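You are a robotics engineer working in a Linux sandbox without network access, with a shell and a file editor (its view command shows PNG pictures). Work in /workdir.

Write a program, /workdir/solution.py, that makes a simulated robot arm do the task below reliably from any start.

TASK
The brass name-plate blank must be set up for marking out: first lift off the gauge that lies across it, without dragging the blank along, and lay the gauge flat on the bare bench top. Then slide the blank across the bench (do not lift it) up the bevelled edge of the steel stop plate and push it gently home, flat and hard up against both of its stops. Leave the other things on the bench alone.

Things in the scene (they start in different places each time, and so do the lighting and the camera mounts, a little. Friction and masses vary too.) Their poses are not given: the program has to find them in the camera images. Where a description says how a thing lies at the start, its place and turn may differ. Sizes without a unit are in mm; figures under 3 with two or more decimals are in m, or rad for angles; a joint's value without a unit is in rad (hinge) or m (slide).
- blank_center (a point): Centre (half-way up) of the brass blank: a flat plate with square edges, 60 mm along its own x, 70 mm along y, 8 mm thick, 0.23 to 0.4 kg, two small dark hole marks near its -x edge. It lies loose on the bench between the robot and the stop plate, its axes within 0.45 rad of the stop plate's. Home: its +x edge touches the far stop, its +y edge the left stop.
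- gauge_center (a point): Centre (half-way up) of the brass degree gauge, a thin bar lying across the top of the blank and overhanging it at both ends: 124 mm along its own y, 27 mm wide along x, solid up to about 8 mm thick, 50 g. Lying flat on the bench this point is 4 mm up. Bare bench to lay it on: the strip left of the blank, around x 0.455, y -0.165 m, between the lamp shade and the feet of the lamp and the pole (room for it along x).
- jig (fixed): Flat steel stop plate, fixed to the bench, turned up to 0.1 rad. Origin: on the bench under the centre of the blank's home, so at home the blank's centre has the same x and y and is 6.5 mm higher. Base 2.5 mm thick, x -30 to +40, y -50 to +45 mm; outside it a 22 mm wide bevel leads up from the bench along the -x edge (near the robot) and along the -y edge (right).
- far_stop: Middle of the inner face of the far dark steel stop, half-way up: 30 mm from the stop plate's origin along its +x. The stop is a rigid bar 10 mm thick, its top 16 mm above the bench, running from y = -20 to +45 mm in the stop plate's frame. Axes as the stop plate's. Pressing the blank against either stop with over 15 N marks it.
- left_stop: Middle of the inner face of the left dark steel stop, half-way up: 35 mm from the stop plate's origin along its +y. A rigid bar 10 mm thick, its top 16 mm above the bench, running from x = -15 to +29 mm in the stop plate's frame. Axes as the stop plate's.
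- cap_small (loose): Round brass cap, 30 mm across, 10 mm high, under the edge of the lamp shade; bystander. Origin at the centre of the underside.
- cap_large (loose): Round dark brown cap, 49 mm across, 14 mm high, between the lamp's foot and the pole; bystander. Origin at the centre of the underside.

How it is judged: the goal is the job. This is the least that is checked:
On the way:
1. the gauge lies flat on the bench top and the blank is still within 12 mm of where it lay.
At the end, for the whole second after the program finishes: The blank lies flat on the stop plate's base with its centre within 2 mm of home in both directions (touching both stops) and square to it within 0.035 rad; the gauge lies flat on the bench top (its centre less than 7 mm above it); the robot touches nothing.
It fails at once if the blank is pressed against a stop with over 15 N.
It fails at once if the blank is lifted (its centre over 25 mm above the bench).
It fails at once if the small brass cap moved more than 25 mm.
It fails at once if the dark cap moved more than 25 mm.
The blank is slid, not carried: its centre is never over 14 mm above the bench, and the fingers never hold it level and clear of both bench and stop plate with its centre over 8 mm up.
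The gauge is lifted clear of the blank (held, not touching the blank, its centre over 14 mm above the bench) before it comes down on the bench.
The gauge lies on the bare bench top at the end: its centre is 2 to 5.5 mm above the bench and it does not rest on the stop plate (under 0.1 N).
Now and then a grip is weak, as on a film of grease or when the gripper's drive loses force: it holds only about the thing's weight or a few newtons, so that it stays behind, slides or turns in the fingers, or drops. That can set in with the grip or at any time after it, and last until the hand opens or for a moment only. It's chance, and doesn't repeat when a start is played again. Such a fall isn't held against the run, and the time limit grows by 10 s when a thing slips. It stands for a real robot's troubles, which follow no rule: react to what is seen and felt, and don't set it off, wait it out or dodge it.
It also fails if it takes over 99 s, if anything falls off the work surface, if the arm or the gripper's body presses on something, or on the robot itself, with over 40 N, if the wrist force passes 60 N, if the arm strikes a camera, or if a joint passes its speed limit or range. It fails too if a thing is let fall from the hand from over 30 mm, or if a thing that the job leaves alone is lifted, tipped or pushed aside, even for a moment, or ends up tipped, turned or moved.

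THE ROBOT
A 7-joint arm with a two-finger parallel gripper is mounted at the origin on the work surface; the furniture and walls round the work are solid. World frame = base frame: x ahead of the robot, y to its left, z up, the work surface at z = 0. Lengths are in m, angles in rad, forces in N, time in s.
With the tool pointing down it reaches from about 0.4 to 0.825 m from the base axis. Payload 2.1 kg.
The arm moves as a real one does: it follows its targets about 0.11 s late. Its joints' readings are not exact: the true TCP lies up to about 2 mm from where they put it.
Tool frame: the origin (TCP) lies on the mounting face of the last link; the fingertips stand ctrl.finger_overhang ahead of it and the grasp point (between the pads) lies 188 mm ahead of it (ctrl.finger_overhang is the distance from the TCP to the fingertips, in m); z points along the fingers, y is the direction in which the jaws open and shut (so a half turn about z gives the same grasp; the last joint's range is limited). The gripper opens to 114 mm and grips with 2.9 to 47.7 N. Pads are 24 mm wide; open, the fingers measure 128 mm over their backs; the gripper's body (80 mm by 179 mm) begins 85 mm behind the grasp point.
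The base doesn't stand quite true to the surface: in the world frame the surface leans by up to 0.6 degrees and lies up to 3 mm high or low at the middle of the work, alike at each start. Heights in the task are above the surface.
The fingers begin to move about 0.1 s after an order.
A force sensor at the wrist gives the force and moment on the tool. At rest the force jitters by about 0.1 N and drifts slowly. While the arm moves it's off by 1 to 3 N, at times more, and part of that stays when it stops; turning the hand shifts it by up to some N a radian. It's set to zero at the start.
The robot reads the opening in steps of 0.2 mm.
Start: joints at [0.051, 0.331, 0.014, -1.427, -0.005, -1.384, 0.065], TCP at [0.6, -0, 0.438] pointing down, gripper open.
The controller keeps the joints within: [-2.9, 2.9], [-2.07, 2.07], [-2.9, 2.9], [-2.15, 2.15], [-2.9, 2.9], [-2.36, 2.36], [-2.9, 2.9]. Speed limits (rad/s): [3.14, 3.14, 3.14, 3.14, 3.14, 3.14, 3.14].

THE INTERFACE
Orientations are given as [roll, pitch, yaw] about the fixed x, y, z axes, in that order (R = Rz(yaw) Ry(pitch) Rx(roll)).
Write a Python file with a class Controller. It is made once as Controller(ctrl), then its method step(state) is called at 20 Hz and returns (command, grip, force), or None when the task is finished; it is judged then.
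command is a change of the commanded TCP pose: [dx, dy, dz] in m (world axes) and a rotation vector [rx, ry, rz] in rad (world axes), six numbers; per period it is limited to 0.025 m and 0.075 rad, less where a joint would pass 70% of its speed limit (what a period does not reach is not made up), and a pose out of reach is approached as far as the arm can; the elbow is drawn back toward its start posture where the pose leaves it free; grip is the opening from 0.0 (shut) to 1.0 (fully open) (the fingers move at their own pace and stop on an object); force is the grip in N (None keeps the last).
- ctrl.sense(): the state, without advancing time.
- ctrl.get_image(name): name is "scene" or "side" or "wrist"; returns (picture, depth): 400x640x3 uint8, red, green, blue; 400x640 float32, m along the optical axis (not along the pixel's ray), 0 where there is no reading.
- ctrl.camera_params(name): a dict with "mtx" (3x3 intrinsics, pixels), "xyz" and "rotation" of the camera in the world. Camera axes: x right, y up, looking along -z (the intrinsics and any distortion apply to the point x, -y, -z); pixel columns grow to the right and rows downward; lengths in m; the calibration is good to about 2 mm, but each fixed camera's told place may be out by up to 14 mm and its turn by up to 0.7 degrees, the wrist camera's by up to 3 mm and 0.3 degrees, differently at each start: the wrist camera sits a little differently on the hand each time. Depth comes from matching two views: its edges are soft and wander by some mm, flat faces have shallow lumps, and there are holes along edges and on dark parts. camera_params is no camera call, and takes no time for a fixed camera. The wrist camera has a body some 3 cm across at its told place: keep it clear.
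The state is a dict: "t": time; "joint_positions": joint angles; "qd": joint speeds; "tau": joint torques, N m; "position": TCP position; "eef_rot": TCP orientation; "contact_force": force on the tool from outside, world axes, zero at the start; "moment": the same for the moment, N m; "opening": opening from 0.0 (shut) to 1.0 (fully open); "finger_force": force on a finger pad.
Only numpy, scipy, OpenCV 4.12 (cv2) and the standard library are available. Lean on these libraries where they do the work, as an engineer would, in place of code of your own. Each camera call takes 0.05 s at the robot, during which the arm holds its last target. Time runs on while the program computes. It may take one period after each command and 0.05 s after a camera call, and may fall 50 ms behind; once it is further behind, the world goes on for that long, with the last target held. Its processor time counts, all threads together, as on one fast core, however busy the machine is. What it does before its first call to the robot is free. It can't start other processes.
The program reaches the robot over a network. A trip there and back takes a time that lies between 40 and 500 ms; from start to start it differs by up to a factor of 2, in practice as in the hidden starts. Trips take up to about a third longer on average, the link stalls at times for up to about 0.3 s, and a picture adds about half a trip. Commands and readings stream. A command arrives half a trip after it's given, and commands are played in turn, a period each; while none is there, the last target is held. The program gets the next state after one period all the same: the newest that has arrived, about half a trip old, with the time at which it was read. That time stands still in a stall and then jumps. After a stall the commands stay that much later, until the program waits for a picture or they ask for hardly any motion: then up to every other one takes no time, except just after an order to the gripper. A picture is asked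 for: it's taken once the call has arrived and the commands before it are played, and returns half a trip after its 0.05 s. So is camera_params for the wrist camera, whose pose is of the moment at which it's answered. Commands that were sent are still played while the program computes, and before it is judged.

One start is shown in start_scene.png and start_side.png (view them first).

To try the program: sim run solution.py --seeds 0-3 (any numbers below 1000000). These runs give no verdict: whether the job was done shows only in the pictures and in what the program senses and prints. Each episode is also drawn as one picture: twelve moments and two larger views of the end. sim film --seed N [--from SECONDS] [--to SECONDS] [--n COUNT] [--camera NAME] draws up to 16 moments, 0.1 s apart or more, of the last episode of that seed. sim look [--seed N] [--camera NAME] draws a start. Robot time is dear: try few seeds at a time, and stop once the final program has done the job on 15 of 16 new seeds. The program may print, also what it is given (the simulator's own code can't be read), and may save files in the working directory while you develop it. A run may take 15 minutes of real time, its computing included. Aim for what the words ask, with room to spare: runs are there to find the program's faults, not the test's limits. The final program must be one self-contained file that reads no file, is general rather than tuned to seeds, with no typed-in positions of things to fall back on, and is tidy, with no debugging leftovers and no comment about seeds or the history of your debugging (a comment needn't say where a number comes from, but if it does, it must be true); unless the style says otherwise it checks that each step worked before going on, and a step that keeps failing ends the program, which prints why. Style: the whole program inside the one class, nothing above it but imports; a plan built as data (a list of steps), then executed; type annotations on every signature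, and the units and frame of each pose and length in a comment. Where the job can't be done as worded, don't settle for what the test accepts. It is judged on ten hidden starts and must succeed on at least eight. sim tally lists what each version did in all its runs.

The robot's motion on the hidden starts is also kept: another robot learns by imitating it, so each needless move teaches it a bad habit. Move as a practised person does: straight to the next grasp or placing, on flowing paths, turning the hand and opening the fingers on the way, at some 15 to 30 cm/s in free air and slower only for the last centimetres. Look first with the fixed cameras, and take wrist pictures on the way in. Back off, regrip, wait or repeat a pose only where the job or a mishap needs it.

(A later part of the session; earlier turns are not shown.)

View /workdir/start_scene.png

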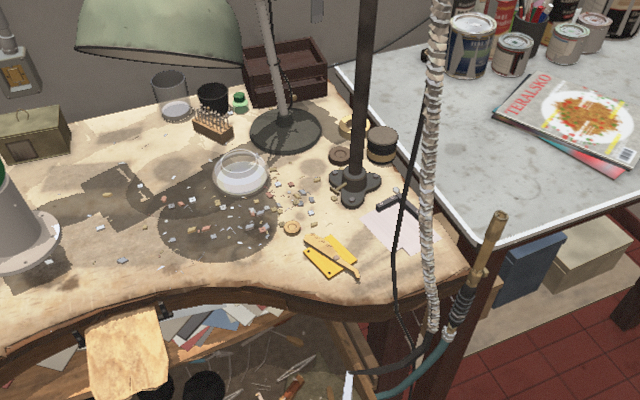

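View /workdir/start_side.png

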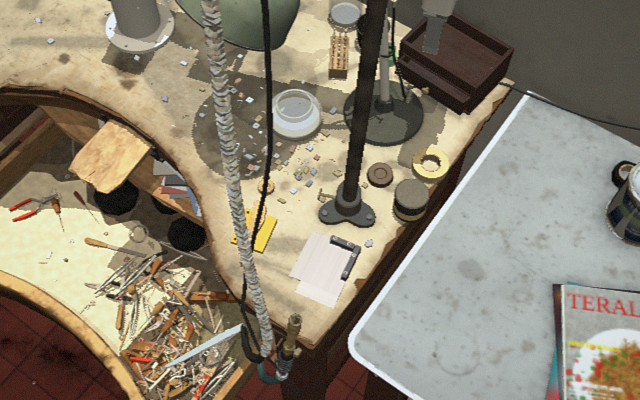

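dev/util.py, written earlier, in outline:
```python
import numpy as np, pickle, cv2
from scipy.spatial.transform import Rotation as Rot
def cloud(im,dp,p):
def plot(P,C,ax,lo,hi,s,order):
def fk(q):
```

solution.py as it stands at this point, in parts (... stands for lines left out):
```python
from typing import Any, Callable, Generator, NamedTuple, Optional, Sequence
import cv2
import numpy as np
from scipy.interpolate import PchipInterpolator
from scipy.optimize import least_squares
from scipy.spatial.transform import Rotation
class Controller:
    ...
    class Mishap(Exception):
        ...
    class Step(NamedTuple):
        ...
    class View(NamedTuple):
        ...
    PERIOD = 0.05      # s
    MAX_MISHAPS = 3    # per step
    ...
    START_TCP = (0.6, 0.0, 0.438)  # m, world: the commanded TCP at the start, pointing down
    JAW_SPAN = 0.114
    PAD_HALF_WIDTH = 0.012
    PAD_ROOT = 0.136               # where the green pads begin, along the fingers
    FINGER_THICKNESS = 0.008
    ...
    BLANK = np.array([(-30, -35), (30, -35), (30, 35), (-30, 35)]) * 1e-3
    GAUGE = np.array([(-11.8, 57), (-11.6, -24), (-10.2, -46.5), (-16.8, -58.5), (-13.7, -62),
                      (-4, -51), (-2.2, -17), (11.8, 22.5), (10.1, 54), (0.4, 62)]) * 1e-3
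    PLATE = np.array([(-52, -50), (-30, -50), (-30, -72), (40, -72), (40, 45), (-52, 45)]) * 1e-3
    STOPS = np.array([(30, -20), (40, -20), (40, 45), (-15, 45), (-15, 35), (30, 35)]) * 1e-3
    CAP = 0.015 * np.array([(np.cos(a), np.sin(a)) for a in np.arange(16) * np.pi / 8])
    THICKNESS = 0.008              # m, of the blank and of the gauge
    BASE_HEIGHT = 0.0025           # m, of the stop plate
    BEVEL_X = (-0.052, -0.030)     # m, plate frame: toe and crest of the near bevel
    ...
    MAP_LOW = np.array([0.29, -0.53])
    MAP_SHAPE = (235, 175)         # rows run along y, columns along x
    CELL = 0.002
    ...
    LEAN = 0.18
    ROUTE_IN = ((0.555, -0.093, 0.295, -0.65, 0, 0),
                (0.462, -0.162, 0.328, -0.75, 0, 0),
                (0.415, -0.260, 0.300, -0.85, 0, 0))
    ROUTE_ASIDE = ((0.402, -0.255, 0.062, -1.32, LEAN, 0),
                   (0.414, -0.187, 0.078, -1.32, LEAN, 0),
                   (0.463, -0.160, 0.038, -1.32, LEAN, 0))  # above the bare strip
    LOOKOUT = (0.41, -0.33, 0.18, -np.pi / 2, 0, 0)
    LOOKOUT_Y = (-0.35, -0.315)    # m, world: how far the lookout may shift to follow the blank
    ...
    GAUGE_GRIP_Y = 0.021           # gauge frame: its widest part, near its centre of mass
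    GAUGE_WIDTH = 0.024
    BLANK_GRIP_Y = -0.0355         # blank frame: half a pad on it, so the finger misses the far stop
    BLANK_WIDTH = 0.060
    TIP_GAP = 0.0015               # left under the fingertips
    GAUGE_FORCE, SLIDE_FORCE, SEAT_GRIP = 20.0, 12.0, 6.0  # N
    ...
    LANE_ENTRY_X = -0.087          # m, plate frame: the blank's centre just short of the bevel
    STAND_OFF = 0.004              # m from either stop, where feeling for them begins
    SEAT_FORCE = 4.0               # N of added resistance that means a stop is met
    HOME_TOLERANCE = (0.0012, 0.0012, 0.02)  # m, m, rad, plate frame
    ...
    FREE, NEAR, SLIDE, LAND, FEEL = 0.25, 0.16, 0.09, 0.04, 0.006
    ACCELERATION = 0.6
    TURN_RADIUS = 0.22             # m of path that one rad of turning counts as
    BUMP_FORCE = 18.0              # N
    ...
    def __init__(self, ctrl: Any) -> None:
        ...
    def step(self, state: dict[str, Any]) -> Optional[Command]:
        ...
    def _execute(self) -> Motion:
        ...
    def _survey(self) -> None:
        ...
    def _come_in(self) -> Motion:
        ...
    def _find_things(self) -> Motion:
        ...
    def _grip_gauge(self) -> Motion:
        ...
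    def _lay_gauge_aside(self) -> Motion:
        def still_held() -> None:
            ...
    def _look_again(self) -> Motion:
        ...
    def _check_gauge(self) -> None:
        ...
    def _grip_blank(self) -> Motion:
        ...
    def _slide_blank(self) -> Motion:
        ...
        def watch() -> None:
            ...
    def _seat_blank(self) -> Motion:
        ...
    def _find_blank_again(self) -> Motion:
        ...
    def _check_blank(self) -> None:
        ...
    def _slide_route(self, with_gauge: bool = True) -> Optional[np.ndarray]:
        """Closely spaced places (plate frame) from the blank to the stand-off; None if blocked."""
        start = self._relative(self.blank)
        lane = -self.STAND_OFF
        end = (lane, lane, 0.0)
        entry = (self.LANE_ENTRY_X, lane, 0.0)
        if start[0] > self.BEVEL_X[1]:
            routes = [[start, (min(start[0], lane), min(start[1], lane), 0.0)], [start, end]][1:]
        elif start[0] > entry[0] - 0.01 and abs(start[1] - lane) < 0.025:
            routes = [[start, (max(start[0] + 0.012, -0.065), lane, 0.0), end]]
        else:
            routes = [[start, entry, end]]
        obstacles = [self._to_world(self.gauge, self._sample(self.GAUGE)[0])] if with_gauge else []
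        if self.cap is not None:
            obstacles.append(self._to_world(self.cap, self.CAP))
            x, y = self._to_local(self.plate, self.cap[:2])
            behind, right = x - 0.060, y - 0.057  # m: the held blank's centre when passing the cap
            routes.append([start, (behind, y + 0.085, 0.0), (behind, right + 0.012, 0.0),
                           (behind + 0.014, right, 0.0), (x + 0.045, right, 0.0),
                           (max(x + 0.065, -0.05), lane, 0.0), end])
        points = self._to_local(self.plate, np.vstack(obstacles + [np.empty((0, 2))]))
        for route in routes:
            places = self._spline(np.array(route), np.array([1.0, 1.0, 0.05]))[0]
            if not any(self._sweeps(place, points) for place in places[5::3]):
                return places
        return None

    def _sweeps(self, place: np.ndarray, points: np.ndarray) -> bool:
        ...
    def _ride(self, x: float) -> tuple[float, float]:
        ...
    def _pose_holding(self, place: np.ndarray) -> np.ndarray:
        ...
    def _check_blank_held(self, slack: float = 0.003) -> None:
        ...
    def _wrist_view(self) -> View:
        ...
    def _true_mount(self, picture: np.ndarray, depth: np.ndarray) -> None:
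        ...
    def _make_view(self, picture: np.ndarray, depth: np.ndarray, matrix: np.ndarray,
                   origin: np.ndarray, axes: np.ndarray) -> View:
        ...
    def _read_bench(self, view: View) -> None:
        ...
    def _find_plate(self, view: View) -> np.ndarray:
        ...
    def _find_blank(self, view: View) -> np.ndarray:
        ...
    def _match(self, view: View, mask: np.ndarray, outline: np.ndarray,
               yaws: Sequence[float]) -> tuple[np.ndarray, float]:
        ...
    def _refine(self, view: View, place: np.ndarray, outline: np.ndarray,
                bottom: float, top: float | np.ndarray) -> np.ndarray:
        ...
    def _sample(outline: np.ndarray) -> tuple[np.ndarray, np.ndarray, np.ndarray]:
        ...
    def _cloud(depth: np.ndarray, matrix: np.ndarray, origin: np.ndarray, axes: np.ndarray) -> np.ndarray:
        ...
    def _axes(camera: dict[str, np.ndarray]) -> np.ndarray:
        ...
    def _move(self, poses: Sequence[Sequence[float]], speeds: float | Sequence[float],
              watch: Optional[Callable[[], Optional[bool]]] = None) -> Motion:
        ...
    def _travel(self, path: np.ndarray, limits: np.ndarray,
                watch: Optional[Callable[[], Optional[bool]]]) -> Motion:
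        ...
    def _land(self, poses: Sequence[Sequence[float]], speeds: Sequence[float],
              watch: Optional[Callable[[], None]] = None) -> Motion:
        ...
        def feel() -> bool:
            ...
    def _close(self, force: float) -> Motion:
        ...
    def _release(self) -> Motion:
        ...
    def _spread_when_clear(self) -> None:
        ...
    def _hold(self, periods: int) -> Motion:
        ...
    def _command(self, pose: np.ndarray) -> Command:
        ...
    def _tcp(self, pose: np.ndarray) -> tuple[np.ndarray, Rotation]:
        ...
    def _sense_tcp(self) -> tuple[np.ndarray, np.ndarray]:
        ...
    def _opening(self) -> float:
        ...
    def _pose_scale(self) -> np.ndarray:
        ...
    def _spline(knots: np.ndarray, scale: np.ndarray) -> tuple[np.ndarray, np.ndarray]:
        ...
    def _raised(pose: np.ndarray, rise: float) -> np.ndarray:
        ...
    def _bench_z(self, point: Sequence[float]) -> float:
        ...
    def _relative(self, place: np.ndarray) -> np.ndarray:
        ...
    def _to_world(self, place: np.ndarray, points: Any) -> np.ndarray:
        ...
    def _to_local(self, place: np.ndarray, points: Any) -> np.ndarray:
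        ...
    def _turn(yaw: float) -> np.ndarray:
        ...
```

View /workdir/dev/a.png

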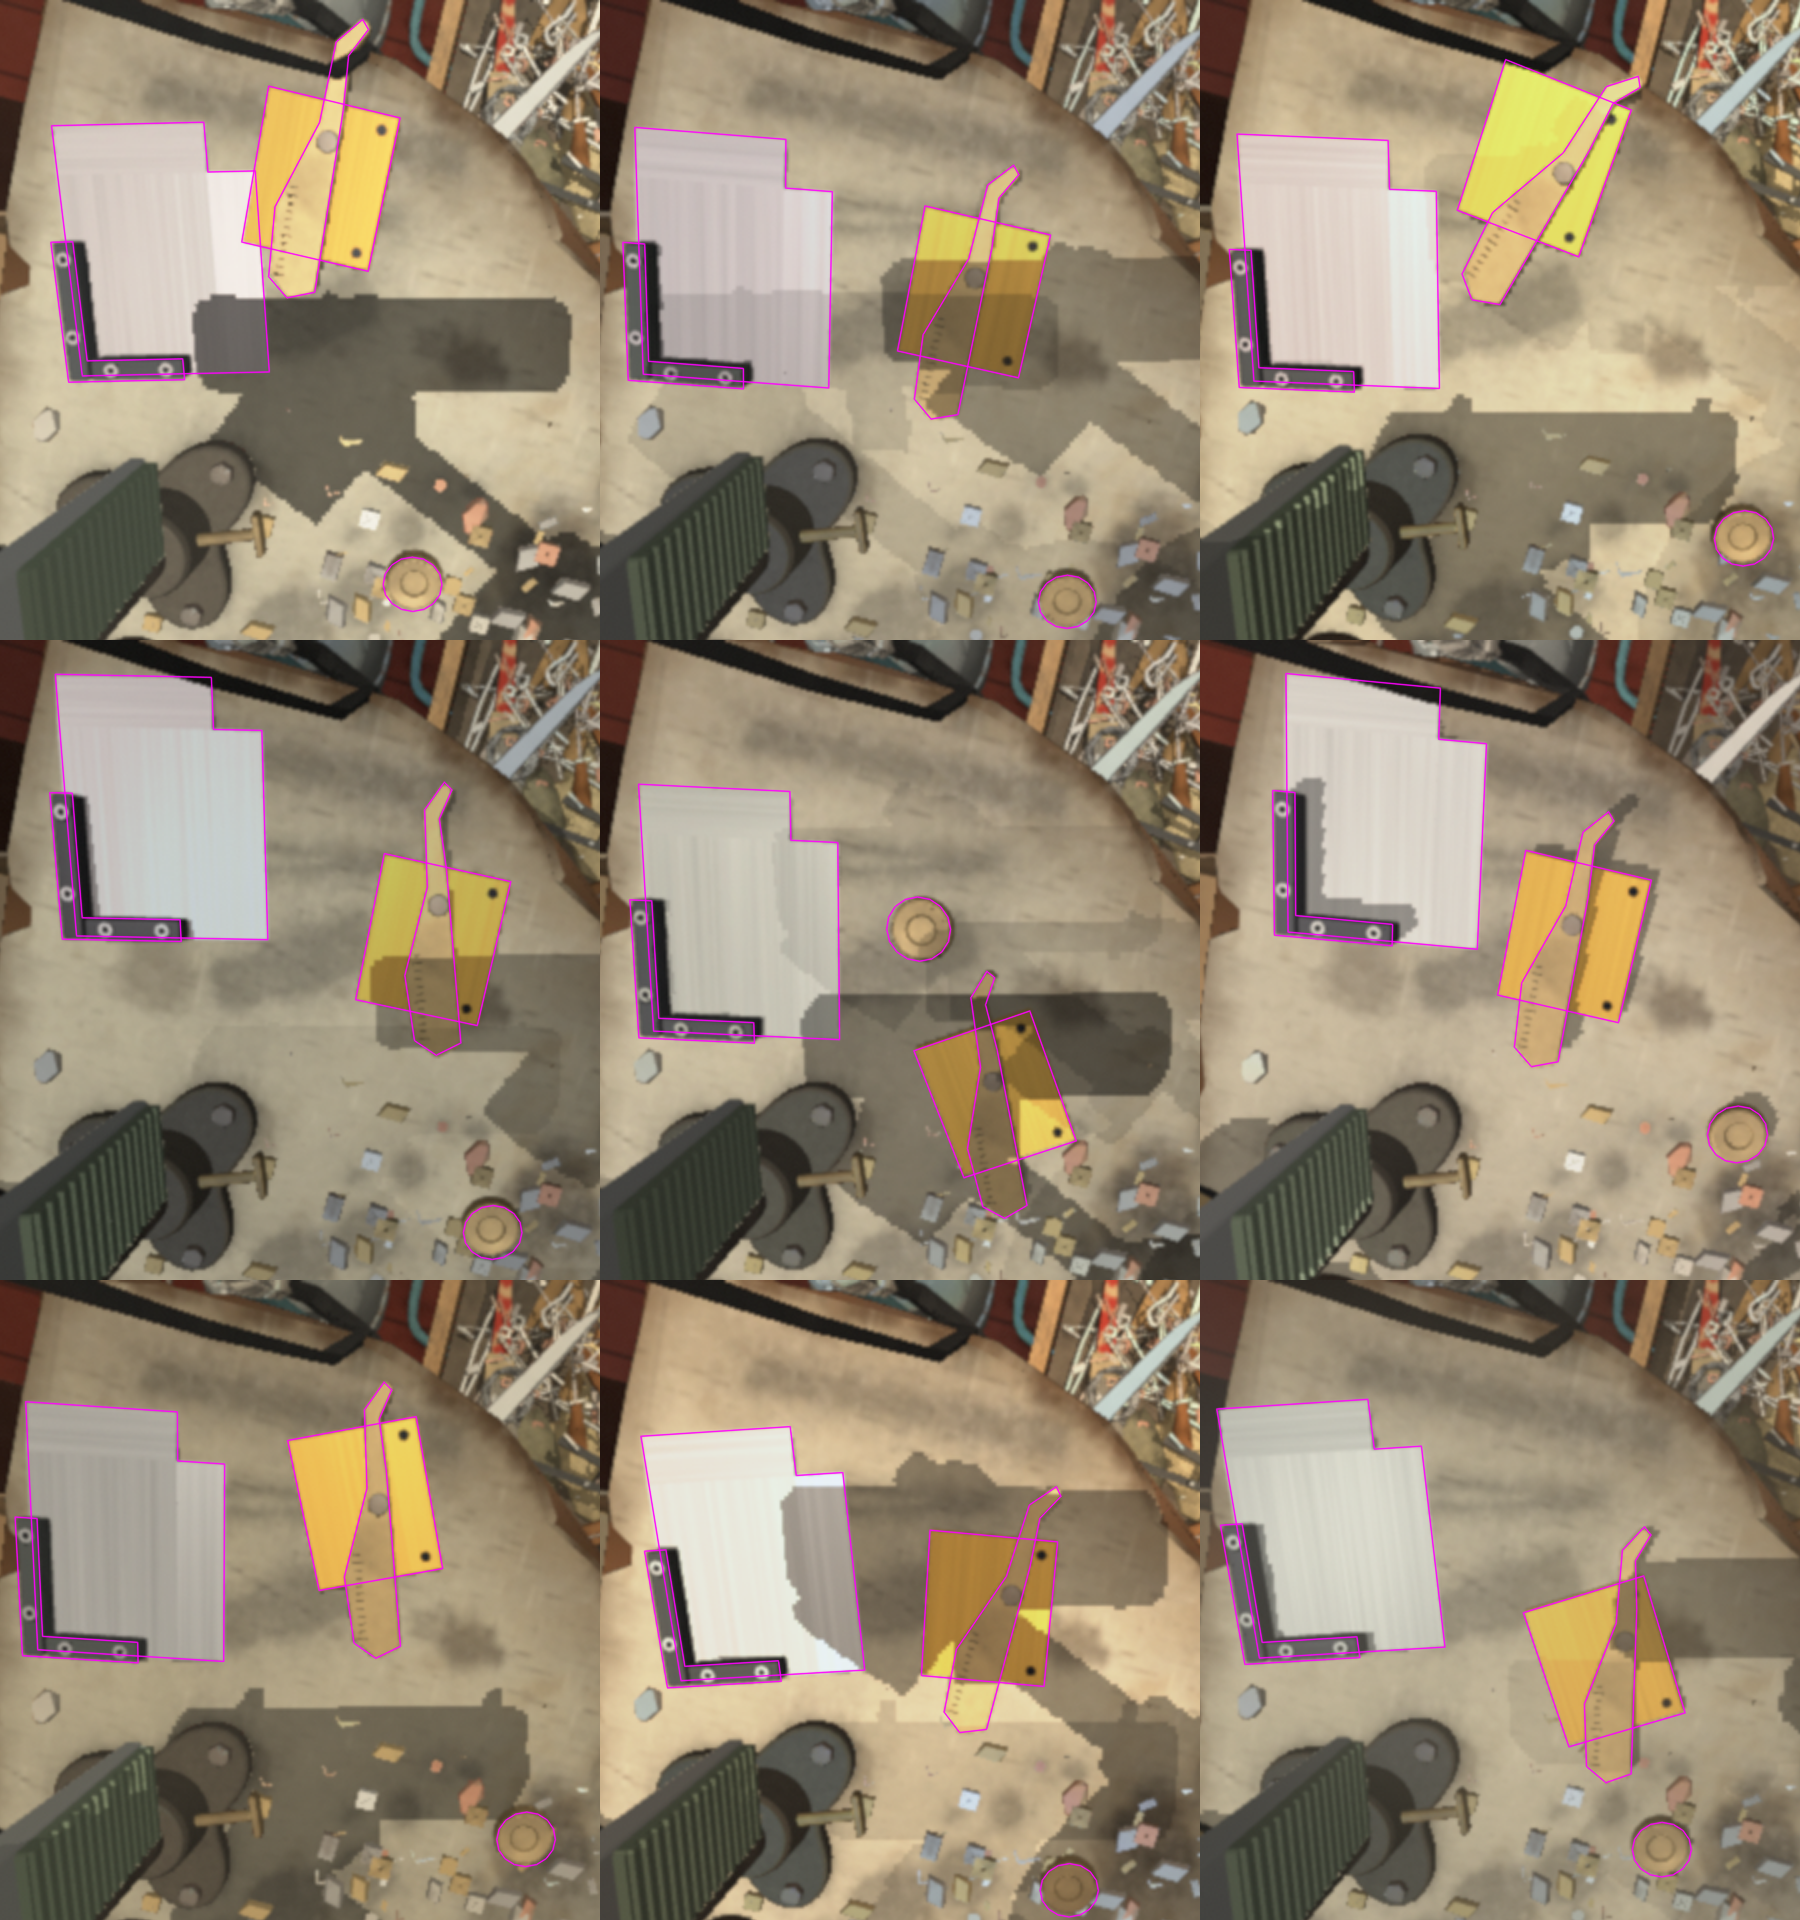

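```bash
cd /workdir; python - <<'E'
s=open('solution.py').read()
s=s.replace("routes = [[start, (min(start[0], lane), min(start[1], lane), 0.0)], [start, end]][1:]","routes = [[start, end]]")
open('solution.py','w').write(s)
E
cat > dev/tail.py <<'E'

import pickle, os, time
Base=Controller
class Spy:
    def __init__(s,c,pics): s.c=c; s.pics=pics; s.finger_overhang=c.finger_overhang
    def sense(s): return s.c.sense()
    def camera_params(s,n): return s.c.camera_params(n)
    def get_image(s,n):
        r=s.c.get_image(n); s.pics.append([n,*r,s.c.sense()]); return r
class Controller(Base):
    def __init__(s,c):
        s.pics=[]; s.log=[]; s.name=''; s.notes=[]
        super().__init__(Spy(c,s.pics))
        if TOUCH: s.plan.append(s.Step('touch',s._touch,None))
        def wrap(st):
            def f():
                s.name=st.name; s.notes.append((st.name,s.state['t'],s.blank,s.plate,s.gauge,s.cap)); return st.action()
            return st._replace(action=f)
        s.plan=[wrap(x) for x in s.plan]
    def _touch(s):
        x,y=s._to_world(s.plate,(-0.0,-0.0)); top=s._bench_z((x,y))+.0105
        s.jaws=.02; p=np.array([x,y-.02,top+.003,-1.57,0,0])
        yield from s._move([s._raised(p,.02),p],.1); yield from s._hold(8); f=s.state['contact_force'][2]
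        while s.state['contact_force'][2]-f<6 and s.pose[2]>top-.004: yield s._command(s._raised(s.pose,-.0001))
        L=[(l[0]['position'][2]-.199-top,l[0]['contact_force'][2]-f) for l in s.log[-60:] if l[0]['contact_force'][2]-f>1.2 and l[0]['position'][2]-.199-top<.003]
        print('touch at %.2f mm'%(L[0][0]*1e3) if L else 'no touch')
        yield from s._move([s._raised(s.pose,.02)],.1)
    def step(s,st):
        r=super().step(st)
        s.log.append((st,s.pose.copy(),s._tcp(s.pose)[0],s.jaws,s.grip_force,s.name))
        if r is None:
            k='%.4f_%.4f'%tuple(s.notes[3][2][:2]) if len(s.notes)>3 else 'x'
            print('log',k,' '.join('%s@%.1f'%(n[0],n[1]) for n in s.notes))
            pickle.dump((s.log,s.pics,s.notes,dict(o=s.mount_origin,a=s.mount_axes,m=s.mount_matrix,b=s.bench)),open(f'/workdir/dev/log_{k}.pkl','wb'))
        return r
E
cat > dev/mk.sh <<'E'
cd /workdir; (cat solution.py; echo "TOUCH=${1:-0}"; cat dev/tail.py) > dev/run.py
E
cat > dev/show.py <<'E'
from util import *
import sys,glob,os
np.set_printoptions(suppress=True,linewidth=220,precision=1)
f=f'log_{sys.argv[1]}.pkl';log=pickle.load(open(f,'rb'))[0]
k=int(sys.argv[2]);names=sys.argv[3:]
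for st,pose,p,j,g,n in log[::k]:
    if not names or any(x in n for x in names):
        print('%.2f %-9s'%(st['t'],n[:9]),pose[:3]*1e3,'err',(st['position']-p)*1e3,'F',st['contact_force'],'op %.1f/%.0f ff %.1f'%(st['opening']*114,j*1e3,st['finger_force']),'q3 %.2f'%st['joint_positions'][2])
E
sh dev/mk.sh 1; sim run dev/run.py --seeds 4
```

```text
seed 4: ran (14.55 s, 1.18 s of it while the program computed)
  peaks (forces smoothed over 0.04 s; joint_speed as a share of its limit): {'wrist_N': 4.27, 'joint_speed': 0.24}
  printed:
    11.3 s, look again: the gauge is not seen
    11.9 s, look again: the gauge is not seen
    12.4 s, look again: the gauge is not seen
    13.0 s, look again: the gauge is not seen
    Stopped: 'look again' cannot be done.
    log 0.4341_-0.3648 survey@0.0 come in@0.2 find things@3.3 grip gauge@3.5 lay gauge aside@5.8 look again@9.0 look again@11.3 look again@11.9 look again@12.4
seed 4 drawn, picture: /workdir/pics/film_15_4.png
1 run
```

```bash
cd /workdir/dev; python show.py 0.4341_-0.3648 3 gauge; cat > pics.py <<'E'
from util import *
import sys
P=pickle.load(open(f'log_{sys.argv[1]}.pkl','rb'))[1]
I=[p[1][...,::-1] for p in P if p[0]=='wrist'][:6]
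while len(I)%2:I.append(I[0]*0)
cv2.imwrite('a.png',np.vstack([np.hstack(I[i:i+2]) for i in range(0,len(I),2)]))
E
python pics.py 0.4341_-0.3648
```

View /workdir/pics/film_15_4.png

View /workdir/dev/a.png

```text
3.37 grip gaug [ 410.3 -350.   179.5] err [-2.2 -1.4  3. ] F [1.5 4.1 0.2] op 114.1/40 ff 0.0 q3 -0.29
3.92 grip gaug [ 414.  -349.5  172.2] err [-3.9  3.3  7.5] F [ 0.8  4.  -0. ] op 114.1/40 ff 0.0 q3 -0.28
3.97 grip gaug [ 421.8 -348.5  155.1] err [-10.7  10.2  24.6] F [0.8 3.7 0.1] op 113.4/40 ff 0.0 q3 -0.27
4.22 grip gaug [ 431.8 -347.3  127.3] err [-15.5  17.   44. ] F [ 1.5  3.6 -0. ] op 82.6/40 ff 0.0 q3 -0.26
4.38 grip gaug [ 439.9 -346.3   94.9] err [-18.5  21.4  73.7] F [0.9 4.2 0.5] op 62.2/40 ff 0.0 q3 -0.25
4.52 grip gaug [ 444.5 -345.7   60.5] err [-13.4  17.1  89.6] F [ 1.5  4.  -0. ] op 43.8/40 ff 0.0 q3 -0.23
4.67 grip gaug [ 445.3 -345.6   34.6] err [-6.2  8.7 83.8] F [2.3 4.1 0.1] op 40.1/40 ff 0.0 q3 -0.21
4.83 grip gaug [ 445.3 -345.6   21.4] err [-0.7  1.4 64.4] F [2.2 3.6 2. ] op 39.9/40 ff 0.0 q3 -0.19
4.97 grip gaug [ 445.3 -345.6   15.5] err [ 0.1 -2.6 38.7] F [ 0.2  3.8 -0.3] op 39.9/40 ff 0.0 q3 -0.17
5.12 grip gaug [ 445.3 -345.6   13. ] err [ 0.3 -2.3 17.2] F [ 1.5  4.1 -0.8] op 39.9/0 ff 0.0 q3 -0.15
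5.28 grip gaug [ 445.3 -345.6   13. ] err [ 0.2 -1.1  6.8] F [1.4 3.6 0.7] op 39.9/0 ff 0.0 q3 -0.14
5.42 grip gaug [ 445.3 -345.6   13. ] err [ 0.2 -0.4  1.2] F [1.1 3.9 0.1] op 39.9/0 ff 0.0 q3 -0.12
5.58 grip gaug [ 445.3 -345.6   13. ] err [ 0.2 -0.1 -0.6] F [1.5 3.7 0.2] op 31.7/0 ff 0.0 q3 -0.11
5.72 grip gaug [ 445.3 -345.6   13. ] err [ 0.3 -0.2 -1.1] F [1.4 3.8 4.8] op 24.1/0 ff 19.8 q3 -0.11
5.88 lay gauge [ 445.3 -345.6   19.6] err [ 0.2 -0.2 -7.7] F [1.2 3.7 4.1] op 24.1/0 ff 19.8 q3 -0.10
6.03 lay gauge [ 444.7 -344.8   32.5] err [  0.5  -0.8 -20.6] F [1.2 3.8 3.5] op 24.1/0 ff 19.8 q3 -0.09
6.17 lay gauge [ 438.2 -336.3   41.4] err [  4.4  -8.8 -29.1] F [ 1.6  3.5 -1.1] op 24.1/0 ff 19.8 q3 -0.08
6.33 lay gauge [ 430.3 -325.    46.2] err [  7.7 -18.4 -25.4] F [ 0.6  3.7 -0.7] op 24.1/0 ff 19.8 q3 -0.08
6.47 lay gauge [ 422.6 -312.8   49.5] err [ 11.9 -29.  -15.8] F [ 0.4  3.  -1.3] op 24.1/0 ff 19.8 q3 -0.07
6.62 lay gauge [ 415.2 -299.4   52.4] err [ 13.8 -34.8  -8.8] F [ 1.   3.8 -0.3] op 24.1/0 ff 19.8 q3 -0.05
6.77 lay gauge [ 408.3 -284.1   55.3] err [ 13.2 -39.4  -7.3] F [ 0.9  3.7 -1. ] op 24.1/0 ff 19.8 q3 -0.03
6.92 lay gauge [ 403.  -265.5   59.2] err [ 10.8 -46.1  -7.8] F [1.5 4.1 0.5] op 24.1/0 ff 19.8 q3 -0.02
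7.08 lay gauge [ 402.6 -243.    65.5] err [  6.3 -54.6 -11.3] F [ 0.1  2.6 -0. ] op 24.1/0 ff 19.8 q3 -0.01
7.22 lay gauge [ 405.4 -220.3   71.7] err [ -0.5 -61.4 -14.8] F [ 0.4  2.2 -0.4] op 24.1/0 ff 19.8 q3 0.00
7.37 lay gauge [ 410.2 -197.7   76.8] err [ -7.9 -63.  -15.8] F [ 0.6  2.6 -0.4] op 24.1/0 ff 19.8 q3 0.01
7.53 lay gauge [ 418.9 -181.3   76.6] err [-15.4 -54.9  -9.1] F [0.8 2.7 0.3] op 24.1/0 ff 19.8 q3 0.02
7.67 lay gauge [ 437.2 -170.4   67. ] err [-30.4 -44.    5.9] F [ 0.9  3.9 -0. ] op 24.1/0 ff 19.8 q3 0.03
7.82 lay gauge [ 454.8 -163.    53.2] err [-42.3 -29.1  23.9] F [ 0.9  2.5 -0.2] op 24.1/0 ff 19.8 q3 0.03
7.97 lay gauge [ 463. -160.   35.] err [-39.2 -16.   38.7] F [-0.5  3.8 -1. ] op 24.1/0 ff 19.8 q3 0.04
8.12 lay gauge [ 463.  -160.    17.3] err [-22.1  -7.4  46.1] F [ 0.7  2.8 -0.6] op 24.1/0 ff 19.8 q3 0.05
8.28 lay gauge [ 463.  -160.    10.1] err [-4.7 -1.1 36.8] F [1.  3.7 0.1] op 24.1/0 ff 19.8 q3 0.06
8.43 lay gauge [ 463.  -160.     5.6] err [ 1.6 -0.3 23.7] F [-0.4  3.  -0.2] op 24.1/0 ff 19.8 q3 0.06
8.57 lay gauge [ 463.  -160.     5.6] err [ 1.3  0.3 10. ] F [-0.3  2.9 -0.9] op 24.1/32 ff 19.8 q3 0.06
8.72 lay gauge [ 463.  -160.     5.6] err [ 0.6 -0.   3. ] F [ 0.2  3.4 -0.3] op 24.1/32 ff 19.8 q3 0.06
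8.87 lay gauge [ 463.  -160.     5.6] err [ 0.2 -0.1 -0.1] F [ 0.4  2.8 -0.2] op 24.1/32 ff 19.8 q3 0.06
```

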